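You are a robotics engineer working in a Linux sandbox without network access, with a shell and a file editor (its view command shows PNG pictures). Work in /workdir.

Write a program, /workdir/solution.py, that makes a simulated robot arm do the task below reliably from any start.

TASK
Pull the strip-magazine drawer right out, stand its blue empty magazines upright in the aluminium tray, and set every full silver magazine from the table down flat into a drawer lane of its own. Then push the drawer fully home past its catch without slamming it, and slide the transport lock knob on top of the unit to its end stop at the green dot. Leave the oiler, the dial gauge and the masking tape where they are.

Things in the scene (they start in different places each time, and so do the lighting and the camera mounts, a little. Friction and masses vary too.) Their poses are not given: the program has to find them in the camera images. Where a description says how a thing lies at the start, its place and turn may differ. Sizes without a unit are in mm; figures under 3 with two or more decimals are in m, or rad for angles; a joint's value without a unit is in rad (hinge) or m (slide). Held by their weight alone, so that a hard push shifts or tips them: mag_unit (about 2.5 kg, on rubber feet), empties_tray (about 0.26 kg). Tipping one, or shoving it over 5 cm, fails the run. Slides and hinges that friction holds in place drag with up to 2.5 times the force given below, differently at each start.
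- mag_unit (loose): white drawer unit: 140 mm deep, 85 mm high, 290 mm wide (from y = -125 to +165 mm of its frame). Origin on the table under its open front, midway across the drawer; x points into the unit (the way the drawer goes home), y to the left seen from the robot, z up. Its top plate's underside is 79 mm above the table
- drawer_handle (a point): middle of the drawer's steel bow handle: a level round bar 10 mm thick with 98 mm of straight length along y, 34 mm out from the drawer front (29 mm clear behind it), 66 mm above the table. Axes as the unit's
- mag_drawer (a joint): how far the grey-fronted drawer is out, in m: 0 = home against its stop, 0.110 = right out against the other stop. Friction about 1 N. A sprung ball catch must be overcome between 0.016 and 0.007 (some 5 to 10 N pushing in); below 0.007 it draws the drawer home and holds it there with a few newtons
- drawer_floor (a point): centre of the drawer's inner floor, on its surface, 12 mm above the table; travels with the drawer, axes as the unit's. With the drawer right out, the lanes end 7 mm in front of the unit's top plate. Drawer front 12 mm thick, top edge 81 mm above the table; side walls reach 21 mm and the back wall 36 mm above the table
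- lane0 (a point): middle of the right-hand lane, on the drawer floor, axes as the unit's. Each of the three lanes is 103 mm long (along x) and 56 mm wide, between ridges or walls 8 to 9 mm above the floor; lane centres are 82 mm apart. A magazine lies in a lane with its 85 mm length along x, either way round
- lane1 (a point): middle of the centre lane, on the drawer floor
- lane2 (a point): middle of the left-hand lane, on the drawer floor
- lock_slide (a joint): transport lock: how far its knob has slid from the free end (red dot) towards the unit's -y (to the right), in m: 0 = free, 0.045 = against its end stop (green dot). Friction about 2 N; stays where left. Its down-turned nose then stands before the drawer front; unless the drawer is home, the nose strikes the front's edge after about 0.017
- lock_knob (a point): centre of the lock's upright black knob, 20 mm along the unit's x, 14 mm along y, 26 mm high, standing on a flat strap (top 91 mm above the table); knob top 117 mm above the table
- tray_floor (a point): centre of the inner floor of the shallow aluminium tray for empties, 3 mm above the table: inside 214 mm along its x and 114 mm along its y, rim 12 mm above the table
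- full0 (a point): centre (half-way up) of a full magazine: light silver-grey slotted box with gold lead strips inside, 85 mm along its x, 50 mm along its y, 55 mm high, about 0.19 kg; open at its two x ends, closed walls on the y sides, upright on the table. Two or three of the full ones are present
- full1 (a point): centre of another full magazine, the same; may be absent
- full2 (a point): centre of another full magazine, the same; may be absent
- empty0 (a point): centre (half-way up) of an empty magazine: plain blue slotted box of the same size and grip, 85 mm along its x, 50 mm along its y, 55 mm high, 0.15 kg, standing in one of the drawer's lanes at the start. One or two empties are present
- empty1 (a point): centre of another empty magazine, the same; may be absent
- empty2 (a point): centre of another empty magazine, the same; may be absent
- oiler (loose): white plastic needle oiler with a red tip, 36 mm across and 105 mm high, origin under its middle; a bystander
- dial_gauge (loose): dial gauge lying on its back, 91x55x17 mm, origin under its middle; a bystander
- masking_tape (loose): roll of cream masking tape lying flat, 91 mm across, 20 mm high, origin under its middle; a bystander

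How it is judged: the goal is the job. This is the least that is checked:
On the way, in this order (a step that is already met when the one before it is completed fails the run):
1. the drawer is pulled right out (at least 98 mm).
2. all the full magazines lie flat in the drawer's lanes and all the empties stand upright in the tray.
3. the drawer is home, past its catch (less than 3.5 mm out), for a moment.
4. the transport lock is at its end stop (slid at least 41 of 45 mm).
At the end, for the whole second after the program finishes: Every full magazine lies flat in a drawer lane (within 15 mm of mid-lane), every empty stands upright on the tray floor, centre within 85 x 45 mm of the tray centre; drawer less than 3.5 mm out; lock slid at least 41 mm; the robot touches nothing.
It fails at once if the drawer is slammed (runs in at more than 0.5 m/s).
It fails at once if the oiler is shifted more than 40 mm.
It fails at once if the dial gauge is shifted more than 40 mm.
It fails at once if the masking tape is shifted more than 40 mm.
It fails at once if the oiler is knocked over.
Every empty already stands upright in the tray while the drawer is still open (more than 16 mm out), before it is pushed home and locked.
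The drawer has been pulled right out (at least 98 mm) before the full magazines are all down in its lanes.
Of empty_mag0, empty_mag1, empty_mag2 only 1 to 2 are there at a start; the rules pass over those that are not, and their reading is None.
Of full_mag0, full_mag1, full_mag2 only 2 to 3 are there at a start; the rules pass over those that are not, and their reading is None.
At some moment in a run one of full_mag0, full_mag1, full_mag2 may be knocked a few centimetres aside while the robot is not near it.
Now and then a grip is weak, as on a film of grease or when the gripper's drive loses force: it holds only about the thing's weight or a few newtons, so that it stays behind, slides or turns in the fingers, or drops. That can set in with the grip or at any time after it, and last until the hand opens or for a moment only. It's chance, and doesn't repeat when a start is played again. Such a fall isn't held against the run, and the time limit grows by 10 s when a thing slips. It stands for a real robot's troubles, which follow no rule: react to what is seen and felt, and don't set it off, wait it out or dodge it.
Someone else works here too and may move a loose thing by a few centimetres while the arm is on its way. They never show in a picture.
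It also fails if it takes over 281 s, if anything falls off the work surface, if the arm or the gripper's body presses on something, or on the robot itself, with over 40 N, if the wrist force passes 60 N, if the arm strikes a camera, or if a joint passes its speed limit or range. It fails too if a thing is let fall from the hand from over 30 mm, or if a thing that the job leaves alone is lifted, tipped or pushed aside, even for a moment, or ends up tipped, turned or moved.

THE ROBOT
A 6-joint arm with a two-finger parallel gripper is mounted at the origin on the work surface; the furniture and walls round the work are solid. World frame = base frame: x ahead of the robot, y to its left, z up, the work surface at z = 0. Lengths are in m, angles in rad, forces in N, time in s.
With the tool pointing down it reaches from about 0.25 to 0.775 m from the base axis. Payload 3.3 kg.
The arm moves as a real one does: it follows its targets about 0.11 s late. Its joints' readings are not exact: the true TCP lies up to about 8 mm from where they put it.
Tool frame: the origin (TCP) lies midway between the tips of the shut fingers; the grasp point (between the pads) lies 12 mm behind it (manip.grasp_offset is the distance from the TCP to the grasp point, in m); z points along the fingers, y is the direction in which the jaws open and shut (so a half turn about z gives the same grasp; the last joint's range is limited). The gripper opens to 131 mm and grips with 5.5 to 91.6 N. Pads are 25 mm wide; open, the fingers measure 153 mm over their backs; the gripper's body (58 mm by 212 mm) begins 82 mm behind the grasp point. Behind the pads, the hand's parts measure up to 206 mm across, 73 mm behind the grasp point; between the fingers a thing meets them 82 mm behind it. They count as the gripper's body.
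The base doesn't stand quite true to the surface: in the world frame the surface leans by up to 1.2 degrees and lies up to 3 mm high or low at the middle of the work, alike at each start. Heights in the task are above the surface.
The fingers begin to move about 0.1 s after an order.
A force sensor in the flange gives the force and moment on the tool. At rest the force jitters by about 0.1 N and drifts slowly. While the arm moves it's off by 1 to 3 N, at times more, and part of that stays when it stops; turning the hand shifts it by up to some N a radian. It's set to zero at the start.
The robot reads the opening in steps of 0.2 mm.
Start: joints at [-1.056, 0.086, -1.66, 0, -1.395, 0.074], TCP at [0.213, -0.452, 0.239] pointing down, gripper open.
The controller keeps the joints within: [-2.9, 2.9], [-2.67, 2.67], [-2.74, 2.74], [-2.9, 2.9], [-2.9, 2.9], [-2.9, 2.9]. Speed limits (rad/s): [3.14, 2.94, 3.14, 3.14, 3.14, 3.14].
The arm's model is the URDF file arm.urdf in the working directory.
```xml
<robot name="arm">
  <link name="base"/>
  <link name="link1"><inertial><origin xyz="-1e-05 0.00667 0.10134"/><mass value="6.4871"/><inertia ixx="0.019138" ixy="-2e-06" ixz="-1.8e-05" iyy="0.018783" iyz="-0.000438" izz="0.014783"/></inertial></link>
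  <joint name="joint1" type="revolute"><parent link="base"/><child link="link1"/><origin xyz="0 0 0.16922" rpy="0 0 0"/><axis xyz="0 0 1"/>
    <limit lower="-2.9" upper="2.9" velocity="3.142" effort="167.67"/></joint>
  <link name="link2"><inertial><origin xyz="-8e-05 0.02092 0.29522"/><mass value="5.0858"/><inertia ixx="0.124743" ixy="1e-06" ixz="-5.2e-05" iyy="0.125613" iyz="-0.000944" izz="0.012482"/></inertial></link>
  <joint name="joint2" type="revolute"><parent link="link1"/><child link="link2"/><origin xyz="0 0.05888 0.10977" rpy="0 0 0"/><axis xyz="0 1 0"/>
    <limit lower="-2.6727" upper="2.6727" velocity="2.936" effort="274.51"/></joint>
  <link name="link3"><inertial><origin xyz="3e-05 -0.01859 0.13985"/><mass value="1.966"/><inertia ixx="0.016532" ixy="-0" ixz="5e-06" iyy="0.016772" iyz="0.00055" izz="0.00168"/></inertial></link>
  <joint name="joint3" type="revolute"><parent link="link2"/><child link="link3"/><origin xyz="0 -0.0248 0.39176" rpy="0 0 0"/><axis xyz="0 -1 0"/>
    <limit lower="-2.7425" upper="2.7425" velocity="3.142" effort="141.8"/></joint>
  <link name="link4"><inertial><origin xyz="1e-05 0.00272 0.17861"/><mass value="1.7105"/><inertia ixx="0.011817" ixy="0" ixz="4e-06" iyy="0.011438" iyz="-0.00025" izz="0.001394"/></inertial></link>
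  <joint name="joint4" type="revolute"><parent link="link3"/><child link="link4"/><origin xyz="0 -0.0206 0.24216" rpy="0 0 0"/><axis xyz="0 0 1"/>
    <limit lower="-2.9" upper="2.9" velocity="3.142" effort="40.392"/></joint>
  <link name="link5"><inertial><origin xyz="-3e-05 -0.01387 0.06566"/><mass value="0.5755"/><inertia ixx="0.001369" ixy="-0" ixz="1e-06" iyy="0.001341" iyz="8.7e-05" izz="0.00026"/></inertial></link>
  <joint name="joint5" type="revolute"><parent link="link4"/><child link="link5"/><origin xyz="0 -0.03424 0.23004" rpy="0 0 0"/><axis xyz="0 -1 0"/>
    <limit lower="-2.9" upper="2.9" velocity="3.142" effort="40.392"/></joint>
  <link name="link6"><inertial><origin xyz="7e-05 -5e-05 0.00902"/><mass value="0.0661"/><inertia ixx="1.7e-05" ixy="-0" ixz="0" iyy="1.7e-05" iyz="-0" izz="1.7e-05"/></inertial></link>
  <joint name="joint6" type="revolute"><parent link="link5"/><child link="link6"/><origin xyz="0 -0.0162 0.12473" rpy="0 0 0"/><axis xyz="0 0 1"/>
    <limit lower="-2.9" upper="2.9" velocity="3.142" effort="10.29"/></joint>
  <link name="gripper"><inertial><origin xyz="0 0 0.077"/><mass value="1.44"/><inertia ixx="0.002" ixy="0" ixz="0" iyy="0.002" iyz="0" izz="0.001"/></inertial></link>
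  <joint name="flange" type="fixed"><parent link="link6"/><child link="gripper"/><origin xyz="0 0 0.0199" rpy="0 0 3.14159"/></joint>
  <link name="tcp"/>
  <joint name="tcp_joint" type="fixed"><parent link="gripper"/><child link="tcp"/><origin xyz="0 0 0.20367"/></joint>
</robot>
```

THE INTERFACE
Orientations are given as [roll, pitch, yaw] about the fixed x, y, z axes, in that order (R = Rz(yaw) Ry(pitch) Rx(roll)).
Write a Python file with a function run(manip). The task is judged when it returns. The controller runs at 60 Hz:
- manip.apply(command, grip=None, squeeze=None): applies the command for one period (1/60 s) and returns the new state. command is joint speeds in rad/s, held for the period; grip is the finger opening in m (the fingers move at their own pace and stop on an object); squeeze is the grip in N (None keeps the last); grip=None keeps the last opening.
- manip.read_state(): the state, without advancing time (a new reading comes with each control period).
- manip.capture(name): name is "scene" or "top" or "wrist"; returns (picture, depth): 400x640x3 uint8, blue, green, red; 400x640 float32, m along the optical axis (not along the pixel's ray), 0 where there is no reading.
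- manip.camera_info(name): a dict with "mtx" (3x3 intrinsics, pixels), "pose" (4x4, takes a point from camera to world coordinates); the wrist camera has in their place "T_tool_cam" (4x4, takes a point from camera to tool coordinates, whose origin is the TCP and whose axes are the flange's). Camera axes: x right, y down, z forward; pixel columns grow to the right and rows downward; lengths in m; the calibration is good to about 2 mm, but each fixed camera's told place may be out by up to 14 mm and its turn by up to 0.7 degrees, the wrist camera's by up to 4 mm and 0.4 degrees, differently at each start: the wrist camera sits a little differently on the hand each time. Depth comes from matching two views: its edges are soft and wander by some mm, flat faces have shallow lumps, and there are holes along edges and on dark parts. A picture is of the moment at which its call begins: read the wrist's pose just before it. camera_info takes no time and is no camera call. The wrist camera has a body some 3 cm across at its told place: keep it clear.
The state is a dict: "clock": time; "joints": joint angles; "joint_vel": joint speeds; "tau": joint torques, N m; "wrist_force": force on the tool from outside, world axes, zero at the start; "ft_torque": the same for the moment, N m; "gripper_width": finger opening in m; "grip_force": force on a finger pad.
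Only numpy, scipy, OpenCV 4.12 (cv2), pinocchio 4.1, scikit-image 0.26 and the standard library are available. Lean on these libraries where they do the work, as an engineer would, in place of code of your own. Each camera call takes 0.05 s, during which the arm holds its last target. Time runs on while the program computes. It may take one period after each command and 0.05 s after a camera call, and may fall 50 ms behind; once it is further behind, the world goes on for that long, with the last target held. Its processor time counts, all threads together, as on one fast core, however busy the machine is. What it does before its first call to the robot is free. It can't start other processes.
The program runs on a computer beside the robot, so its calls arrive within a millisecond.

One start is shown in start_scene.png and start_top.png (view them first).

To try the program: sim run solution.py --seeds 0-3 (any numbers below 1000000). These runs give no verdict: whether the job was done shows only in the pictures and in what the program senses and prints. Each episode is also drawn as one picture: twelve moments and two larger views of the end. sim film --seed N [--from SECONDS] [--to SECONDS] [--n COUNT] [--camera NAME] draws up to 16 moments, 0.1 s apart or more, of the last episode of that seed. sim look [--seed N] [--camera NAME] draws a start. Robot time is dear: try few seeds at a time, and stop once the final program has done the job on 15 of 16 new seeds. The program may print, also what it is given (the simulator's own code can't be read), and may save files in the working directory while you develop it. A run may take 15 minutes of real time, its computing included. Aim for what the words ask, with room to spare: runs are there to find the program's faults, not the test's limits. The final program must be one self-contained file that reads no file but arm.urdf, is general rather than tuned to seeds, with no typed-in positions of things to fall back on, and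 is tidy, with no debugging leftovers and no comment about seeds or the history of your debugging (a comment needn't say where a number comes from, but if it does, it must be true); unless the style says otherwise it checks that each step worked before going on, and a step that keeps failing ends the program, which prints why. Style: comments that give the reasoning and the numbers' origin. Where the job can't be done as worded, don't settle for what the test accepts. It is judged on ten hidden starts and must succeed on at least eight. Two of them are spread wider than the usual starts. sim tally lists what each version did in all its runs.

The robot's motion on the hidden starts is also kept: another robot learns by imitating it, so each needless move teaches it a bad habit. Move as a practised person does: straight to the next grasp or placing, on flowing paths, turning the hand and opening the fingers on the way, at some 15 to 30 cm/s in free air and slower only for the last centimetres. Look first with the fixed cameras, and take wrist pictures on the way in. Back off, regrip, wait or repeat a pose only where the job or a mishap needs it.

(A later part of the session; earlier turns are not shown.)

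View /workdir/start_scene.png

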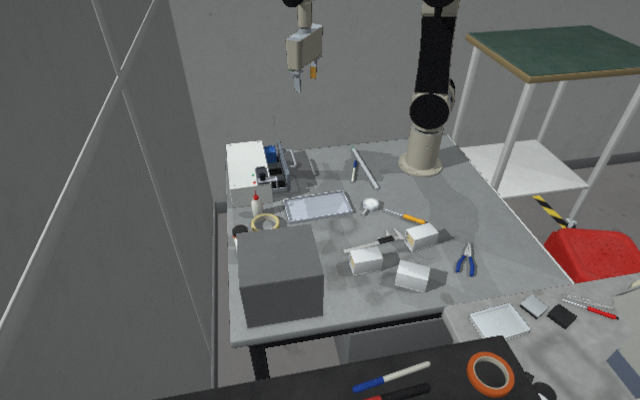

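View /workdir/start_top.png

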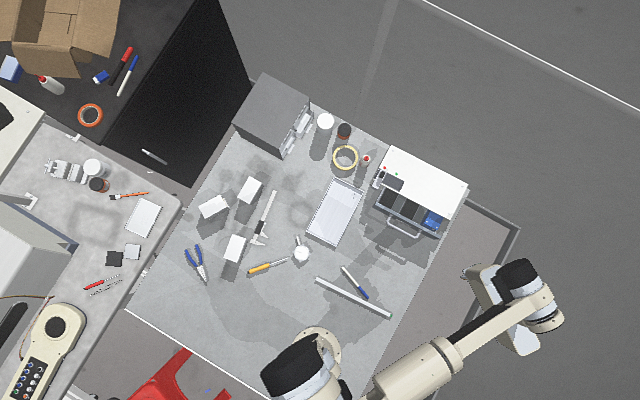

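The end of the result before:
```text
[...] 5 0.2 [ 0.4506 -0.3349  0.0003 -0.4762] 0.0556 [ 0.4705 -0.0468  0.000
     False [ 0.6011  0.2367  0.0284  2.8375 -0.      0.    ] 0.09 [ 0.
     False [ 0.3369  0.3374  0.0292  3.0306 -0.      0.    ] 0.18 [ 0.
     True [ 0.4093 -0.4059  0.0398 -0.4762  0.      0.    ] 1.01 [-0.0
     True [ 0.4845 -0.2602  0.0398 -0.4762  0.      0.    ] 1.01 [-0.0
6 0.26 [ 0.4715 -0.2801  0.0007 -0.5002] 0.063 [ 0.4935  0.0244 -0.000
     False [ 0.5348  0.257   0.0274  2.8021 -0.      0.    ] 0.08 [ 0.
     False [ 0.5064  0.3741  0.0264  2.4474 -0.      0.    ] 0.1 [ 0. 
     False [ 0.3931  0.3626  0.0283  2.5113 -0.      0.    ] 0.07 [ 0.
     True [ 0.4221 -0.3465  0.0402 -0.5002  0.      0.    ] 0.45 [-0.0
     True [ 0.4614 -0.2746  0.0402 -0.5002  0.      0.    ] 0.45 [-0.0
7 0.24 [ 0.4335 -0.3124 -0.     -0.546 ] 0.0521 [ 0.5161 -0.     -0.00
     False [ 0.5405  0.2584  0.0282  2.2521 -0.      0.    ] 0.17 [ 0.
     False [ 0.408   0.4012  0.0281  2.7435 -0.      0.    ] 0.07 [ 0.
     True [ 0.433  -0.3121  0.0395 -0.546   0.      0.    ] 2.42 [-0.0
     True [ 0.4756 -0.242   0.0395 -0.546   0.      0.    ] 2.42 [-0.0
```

```bash
cd /workdir; rm data/r*; python3 mkdev.py; time sim run dev.py --seeds 0-2; for f in data/r*.txt; do echo $f; grep -E 'feel|set_down|====|grip|knob' $f; done
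```

```text
seed 0: stopped at 92.44 s: the program stopped with an error, or used up its computing time (92.44 s, 0.28 s of it while the program computed)
  peaks (forces smoothed over 0.04 s; joint_speed as a share of its limit): {'wrist_N': 14.3, 'joint_speed': 0.57}; upsets: ['full_mag0 knocked at 57.3 s']
  printed:
    Traceback (most recent call last):
      File "/workdir/dev.py", line 1186, in run
        pickle.dump(dict(log=log,shots=shots,end=end,info={k:manip.camera_info(k) for k in ('top','scene','wrist')},table=j.arm.table,mount=j.mount),open(n+'.pkl','wb'))
        ~~~~~~~~~~~^^^^^^^^^^^^^^^^^^^^^^^^^^^^^^^^^^^^^^^^^^^^^^^^^^^^^^^^^^^^^^^^^^^^^^^^^^^^^^^^^^^^^^^^^^^^^^^^^^^^^^^^^^^^^^^^^^^^^^^^^^^^^^^^^^^^^^^^^^^^^^^^^^^^^^
    OSError: [Errno 27] File too large
    12.6 s: the hand ran into something
    25.9 s: the goal keeps moving
    27.7 s: the goal keeps moving
    30.5 s: the hand ran into something
    50.6 s: the fingers shut to 2 mm, not 10
    51.0 s: a magazine is not properly in its place
    81.2 s: the drawer is only 73 mm out
    84.4 s: the drawer is only 81 mm out
    86.9 s: the fingers shut to 2 mm, not 10
    87.7 s: the hand ran into something
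    90.0 s: the drawer is only 84 mm out
    92.3 s: the fingers shut to 2 mm, not 10
    Stopped: open_drawer keeps failing: the fingers shut to 2 mm, not 10.
seed 1: ran (40.21 s, 0.64 s of it while the program computed)
  peaks (forces smoothed over 0.04 s; joint_speed as a share of its limit): {'wrist_N': 24.68, 'joint_speed': 0.57}
  printed:
    13.3 s: the hand ran into something
    33.7 s: the hand ran into something
    Done: magazines exchanged, drawer home and locked.
    data/r2268826
seed 2: stopped at 103.22 s: the program stopped with an error, or used up its computing time (103.22 s, 0.19 s of it while the program computed)
  peaks (forces smoothed over 0.04 s; joint_speed as a share of its limit): {'wrist_N': 16.36, 'joint_speed': 0.55}; upsets: ['full_mag0 was moved 19 mm at 16.3 s', 'full_mag2 knocked at 61.8 s']
  printed:
    Traceback (most recent call last):
      File "/workdir/dev.py", line 1186, in run
        pickle.dump(dict(log=log,shots=shots,end=end,info={k:manip.camera_info(k) for k in ('top','scene','wrist')},table=j.arm.table,mount=j.mount),open(n+'.pkl','wb'))
        ~~~~~~~~~~~^^^^^^^^^^^^^^^^^^^^^^^^^^^^^^^^^^^^^^^^^^^^^^^^^^^^^^^^^^^^^^^^^^^^^^^^^^^^^^^^^^^^^^^^^^^^^^^^^^^^^^^^^^^^^^^^^^^^^^^^^^^^^^^^^^^^^^^^^^^^^^^^^^^^^^
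    OSError: [Errno 27] File too large
    8.9 s: the magazine slipped out of the fingers
    15.4 s: the hand ran into something
    40.7 s: a magazine is not properly in its place
    53.3 s: the goal is not in the wrist camera's sight
    53.6 s: the goal is not in the wrist camera's sight
    82.7 s: the drawer is only 77 mm out
    92.3 s: the goal is not in the wrist camera's sight
    103.1 s: the goal is not in the wrist camera's sight
    Stopped: deliver keeps failing: the goal is not in the wrist camera's sight.
seed 0 drawn, picture: /workdir/pics/film_13_0.png
seed 1 drawn, picture: /workdir/pics/film_13_1.png
seed 2 drawn, picture: /workdir/pics/film_13_2.png
3 run
data/r2268826.txt
  3.55-  3.83 grip 9.4
  3.83-  5.38 feel (True, [347.4, -197.7, 56.4, -2029.6])
  5.38-  5.65 grip 28.4
  0.65-  5.65 open_drawer =======
  8.43-  8.73 grip 50.1
  5.65-  8.73 pick =======
 11.50- 12.27 feel (True, [517.5, 27.7, 27.3, -453.7])
 12.27- 12.52 grip 64.7
 11.07- 12.52 set_down (True, [0.4, 0.7, 1.6, 0.1, -0.5, 1.3])
  8.73- 12.52 deliver =======
 15.67- 15.97 grip 49.9
 13.27- 15.97 pick =======
 18.58- 19.45 feel (True, [470.2, -167.2, 36.7, -447.9])
 19.45- 19.70 grip 64.5
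 18.25- 19.70 set_down (True, [0.8, -0.3, 0.5, 0.5, -1.8, -0.1])
 15.97- 19.70 deliver =======
 23.38- 23.68 grip 49.9
 19.70- 23.68 pick =======
 26.90- 27.78 feel (True, [434.6, -240.8, 37.2, -448.0])
 27.78- 28.03 grip 64.5
 26.58- 28.03 set_down (True, [0.7, -0.5, 0.2, 0.6, -1.9, -0.4])
 23.68- 28.03 deliver =======
 30.95- 31.23 grip 9.4
 31.23- 32.85 feel (False, [446.0, -243.1, 58.6, 1121.0])
 32.95- 33.22 grip 28.4
 28.03- 33.22 close_drawer =======
 34.78- 34.78 aim_at_knob [0.03319845 0.14307132]
 35.13- 35.13 aim_at_knob [0.03494577 0.14315005]
 35.77- 36.07 grip 20.0
 36.07- 37.70 feel (True, [557.2, -185.6, 101.1, 1070.0])
 37.70- 37.97 grip 40.2
 38.67- 38.67 aim_at_knob [0.0262951  0.10455873]
 33.73- 38.67 lock =======
data/r2270025.txt
  3.19-  3.48 grip 9.4
  3.48-  4.92 feel (True, [327.4, -202.0, 60.7, -2099.9])
  4.92-  5.19 grip 28.4
  0.42-  5.19 open_drawer =======
  7.91-  8.21 grip 49.9
  5.19-  8.21 pick =======
 10.79- 11.62 feel (True, [587.5, 24.2, 37.5, -453.0])
 11.62- 11.88 grip 64.5
 10.38- 11.88 set_down (True, [0.5, 0.5, 0.9, 0.8, -1.0, 0.6])
  8.21- 11.88 deliver =======
 15.61- 15.91 grip 49.9
 12.62- 15.91 pick =======
 18.91- 19.76 feel (True, [453.6, -181.7, 40.4, -522.8])
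 19.76- 20.01 grip 64.5
 18.59- 20.01 set_down (True, [0.9, -0.4, 0.7, 0.6, -2.2, 0.2])
 15.91- 20.01 deliver =======
 22.32- 22.62 grip 49.9
 20.01- 22.62 pick =======
 28.69- 29.52 feel (True, [499.4, 67.8, 30.6, -453.2])
 29.52- 29.77 grip 64.5
 28.43- 29.77 set_down (True, [0.6, 0.0, 0.8, 0.7, -1.2, 0.5])
 27.76- 29.77 deliver =======
 33.26- 33.56 grip 49.9
 30.52- 33.56 pick =======
 36.83- 37.74 feel (True, [412.3, -251.7, 40.7, -525.3])
 37.74- 37.98 grip 64.0
 36.51- 37.98 set_down (True, [0.7, -0.5, -0.2, 0.3, -1.9, -0.1])
 33.56- 37.98 deliver =======
 41.89- 42.19 grip 49.9
 37.98- 42.19 pick =======
 45.79- 46.76 feel (True, [369.7, -320.8, 41.1, -528.7])
 46.76- 47.01 grip 64.5
 45.48- 47.01 set_down (True, [0.6, -0.6, -0.9, 0.2, -1.7, -0.5])
 42.19- 47.01 deliver =======
 49.94- 50.26 grip 1.5
 50.26- 50.56 grip 28.1
 53.48- 53.77 grip 49.9
 51.04- 53.77 pick =======
 55.09- 56.01 feel (True, [414.1, -252.8, 40.6, -524.7])
 56.01- 56.26 grip 64.5
 54.67- 56.26 set_down (True, [0.8, -0.3, -0.2, -0.0, -1.9, 0.3])
 53.77- 56.26 deliver =======
 58.34- 58.64 grip 49.9
 56.26- 58.64 pick =======
 59.98- 60.84 feel (True, [455.7, -182.6, 40.5, -524.6])
 60.84- 61.09 grip 64.5
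 59.56- 61.09 set_down (True, [0.9, -0.2, 0.5, -0.3, -2.0, 0.8])
 58.64- 61.09 deliver =======
 63.16- 63.46 grip 49.9
 61.09- 63.46 pick =======
 64.76- 65.67 feel (True, [414.6, -253.1, 41.2, -524.9])
 65.67- 65.92 grip 64.5
 64.36- 65.92 set_down (True, [0.8, -0.3, -0.2, -0.1, -1.9, 0.4])
 63.46- 65.92 deliver =======
 68.01- 68.31 grip 49.9
 65.92- 68.31 pick =======
 69.58- 70.44 feel (True, [455.8, -182.7, 40.6, -524.2])
 70.44- 70.69 grip 64.5
 69.22- 70.69 set_down (True, [0.8, -0.3, 0.5, 0.1, -2.0, 0.4])
 68.31- 70.69 deliver =======
 72.74- 73.04 grip 49.9
 70.69- 73.04 pick =======
 74.33- 75.26 feel (True, [414.1, -252.9, 41.3, -524.1])
 75.26- 75.51 grip 64.5
 73.92- 75.51 set_down (True, [0.9, -0.4, -0.3, -0.0, -2.0, 0.3])
 73.04- 75.51 deliver =======
 77.72- 78.03 grip 50.1
 75.51- 78.03 pick =======
 79.26- 80.22 feel (True, [456.4, -181.9, 38.5, -529.0])
 80.22- 80.47 grip 64.5
 78.91- 80.47 set_down (True, [1.1, -0.1, -0.7, -0.2, -2.2, 1.2])
 78.03- 80.47 deliver =======
 83.56- 83.83 grip 12.4
 83.83- 84.16 feel (True, [345.9, -212.2, 61.1, -2101.3])
 84.16- 84.41 grip 28.4
 86.26- 86.58 grip 1.5
 86.58- 86.88 grip 28.1
 89.22- 89.51 grip 11.8
 89.51- 89.78 feel (True, [322.5, -197.6, 61.0, -2118.5])
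 89.78- 90.03 grip 28.2
 91.72- 92.04 grip 1.5
 92.04- 92.34 grip 28.1
data/r2270943.txt
  3.33-  3.61 grip 9.4
  3.61-  4.99 feel (True, [344.2, -182.2, 55.6, -2118.6])
  4.99-  5.26 grip 28.4
  0.34-  5.26 open_drawer =======
  8.11-  8.41 grip 49.9
  5.26-  8.41 pick =======
  8.88-  9.79 recover =======
 11.28- 11.57 grip 49.9
  9.79- 11.57 pick =======
 13.54- 14.38 feel (True, [512.7, 19.6, 26.5, -523.7])
 14.38- 14.62 grip 64.5
 13.28- 14.62 set_down (True, [0.6, 0.4, 0.9, -0.1, -0.8, 1.1])
 11.57- 14.62 deliver =======
 17.91- 18.21 grip 49.9
 15.38- 18.21 pick =======
 20.88- 21.88 feel (True, [456.6, -154.7, 35.5, -548.8])
 21.88- 22.12 grip 64.5
 20.54- 22.12 set_down (True, [0.9, -0.1, -1.2, 0.0, -1.7, 0.9])
 18.21- 22.12 deliver =======
 25.52- 25.82 grip 49.9
 22.12- 25.82 pick =======
 28.86- 29.84 feel (True, [427.3, -233.1, 36.0, -544.7])
 29.84- 30.09 grip 64.5
 28.54- 30.09 set_down (True, [0.9, -0.2, -0.9, -0.1, -2.0, 0.7])
 25.82- 30.09 deliver =======
 34.71- 35.01 grip 49.9
 30.09- 35.01 pick =======
 38.94- 39.91 feel (True, [384.6, -302.2, 36.5, -545.8])
 39.91- 40.16 grip 64.5
 38.54- 40.16 set_down (True, [0.9, -0.3, -0.8, -0.4, -2.1, 0.6])
 35.01- 40.16 deliver =======
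 42.02- 42.33 grip 49.9
 40.76- 42.33 pick =======
 43.69- 44.62 feel (True, [387.5, -303.6, 43.2, -549.2])
 44.62- 44.88 grip 64.5
 43.24- 44.88 set_down (True, [0.7, -0.4, -0.4, -0.1, -1.8, 0.1])
 42.33- 44.88 deliver =======
 47.08- 47.38 grip 49.9
 44.88- 47.38 pick =======
 48.62- 49.59 feel (True, [428.2, -232.7, 36.1, -551.2])
 49.59- 49.84 grip 64.5
 48.31- 49.84 set_down (True, [0.8, -0.4, -0.8, 0.1, -1.8, 0.2])
 47.38- 49.84 deliver =======
 52.11- 52.41 grip 49.9
 49.84- 52.41 pick =======
 54.33- 55.54 feel (True, [464.2, -159.3, 32.4, -540.6])
 55.54- 55.79 grip 64.5
 54.01- 55.79 set_down (True, [0.6, -0.0, -4.0, -0.2, -1.0, 0.6])
 53.67- 55.79 deliver =======
 57.91- 58.21 grip 49.9
 55.79- 58.21 pick =======
 59.46- 60.48 feel (True, [427.6, -233.0, 35.6, -545.5])
 60.48- 60.73 grip 64.5
 59.14- 60.73 set_down (True, [0.8, -0.4, -1.4, 0.3, -2.0, 0.2])
 58.21- 60.73 deliver =======
 62.98- 63.27 grip 50.1
 60.73- 63.27 pick =======
 64.53- 65.74 feel (True, [464.1, -158.6, 32.5, -544.2])
 65.74- 65.99 grip 64.7
 64.21- 65.99 set_down (True, [0.5, -0.1, -4.0, 0.1, -0.8, 0.4])
 63.27- 65.99 deliver =======
 68.24- 68.51 grip 50.2
 65.99- 68.51 pick =======
 69.86- 70.97 feel (True, [427.0, -232.2, 34.0, -551.8])
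 70.97- 71.22 grip 64.8
 69.42- 71.22 set_down (True, [0.2, -0.3, -2.9, -0.9, -0.4, 0.4])
 68.51- 71.22 deliver =======
 73.34- 73.64 grip 49.9
 71.22- 73.64 pick =======
 74.89- 76.09 feel (True, [464.0, -159.6, 32.7, -541.6])
 76.09- 76.34 grip 64.5
 74.58- 76.34 set_down (True, [0.4, -0.0, -3.8, 0.2, -0.7, 0.4])
 73.64- 76.34 deliver =======
 78.66- 78.92 grip 49.9
 76.34- 78.92 pick =======
 80.21- 81.21 feel (True, [427.3, -232.6, 35.7, -546.8])
 81.21- 81.46 grip 64.5
 79.84- 81.46 set_down (True, [0.8, -0.3, -1.3, 0.3, -1.9, 0.3])
 78.92- 81.46 deliver =======
 85.53- 85.79 grip 12.6
 85.79- 87.76 feel (False, [332.6, -173.1, 55.7, -2123.5])
 87.76- 88.01 grip 28.4
 82.79- 88.01 open_drawer =======
 91.19- 91.46 grip 49.9
 88.01- 91.46 pick =======
 93.04- 94.28 feel (True, [424.2, -135.4, 32.3, -563.9])
 94.28- 94.53 grip 64.5
 92.72- 94.53 set_down (True, [0.4, -0.1, -4.3, -0.0, -0.7, 0.3])
 92.39- 94.53 deliver =======
 96.84- 97.11 grip 50.1
 94.53- 97.11 pick =======
 98.34- 99.41 feel (True, [387.4, -208.5, 35.1, -572.5])
 99.41- 99.66 grip 64.7
 98.03- 99.66 set_down (True, [0.8, -0.3, -2.1, 0.0, -1.8, 0.3])
 97.11- 99.66 deliver =======
101.89-102.19 grip 49.9
 99.66-102.19 pick =======

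real	5m14.396s
user	0m0.046s
sys	0m0.004s
```

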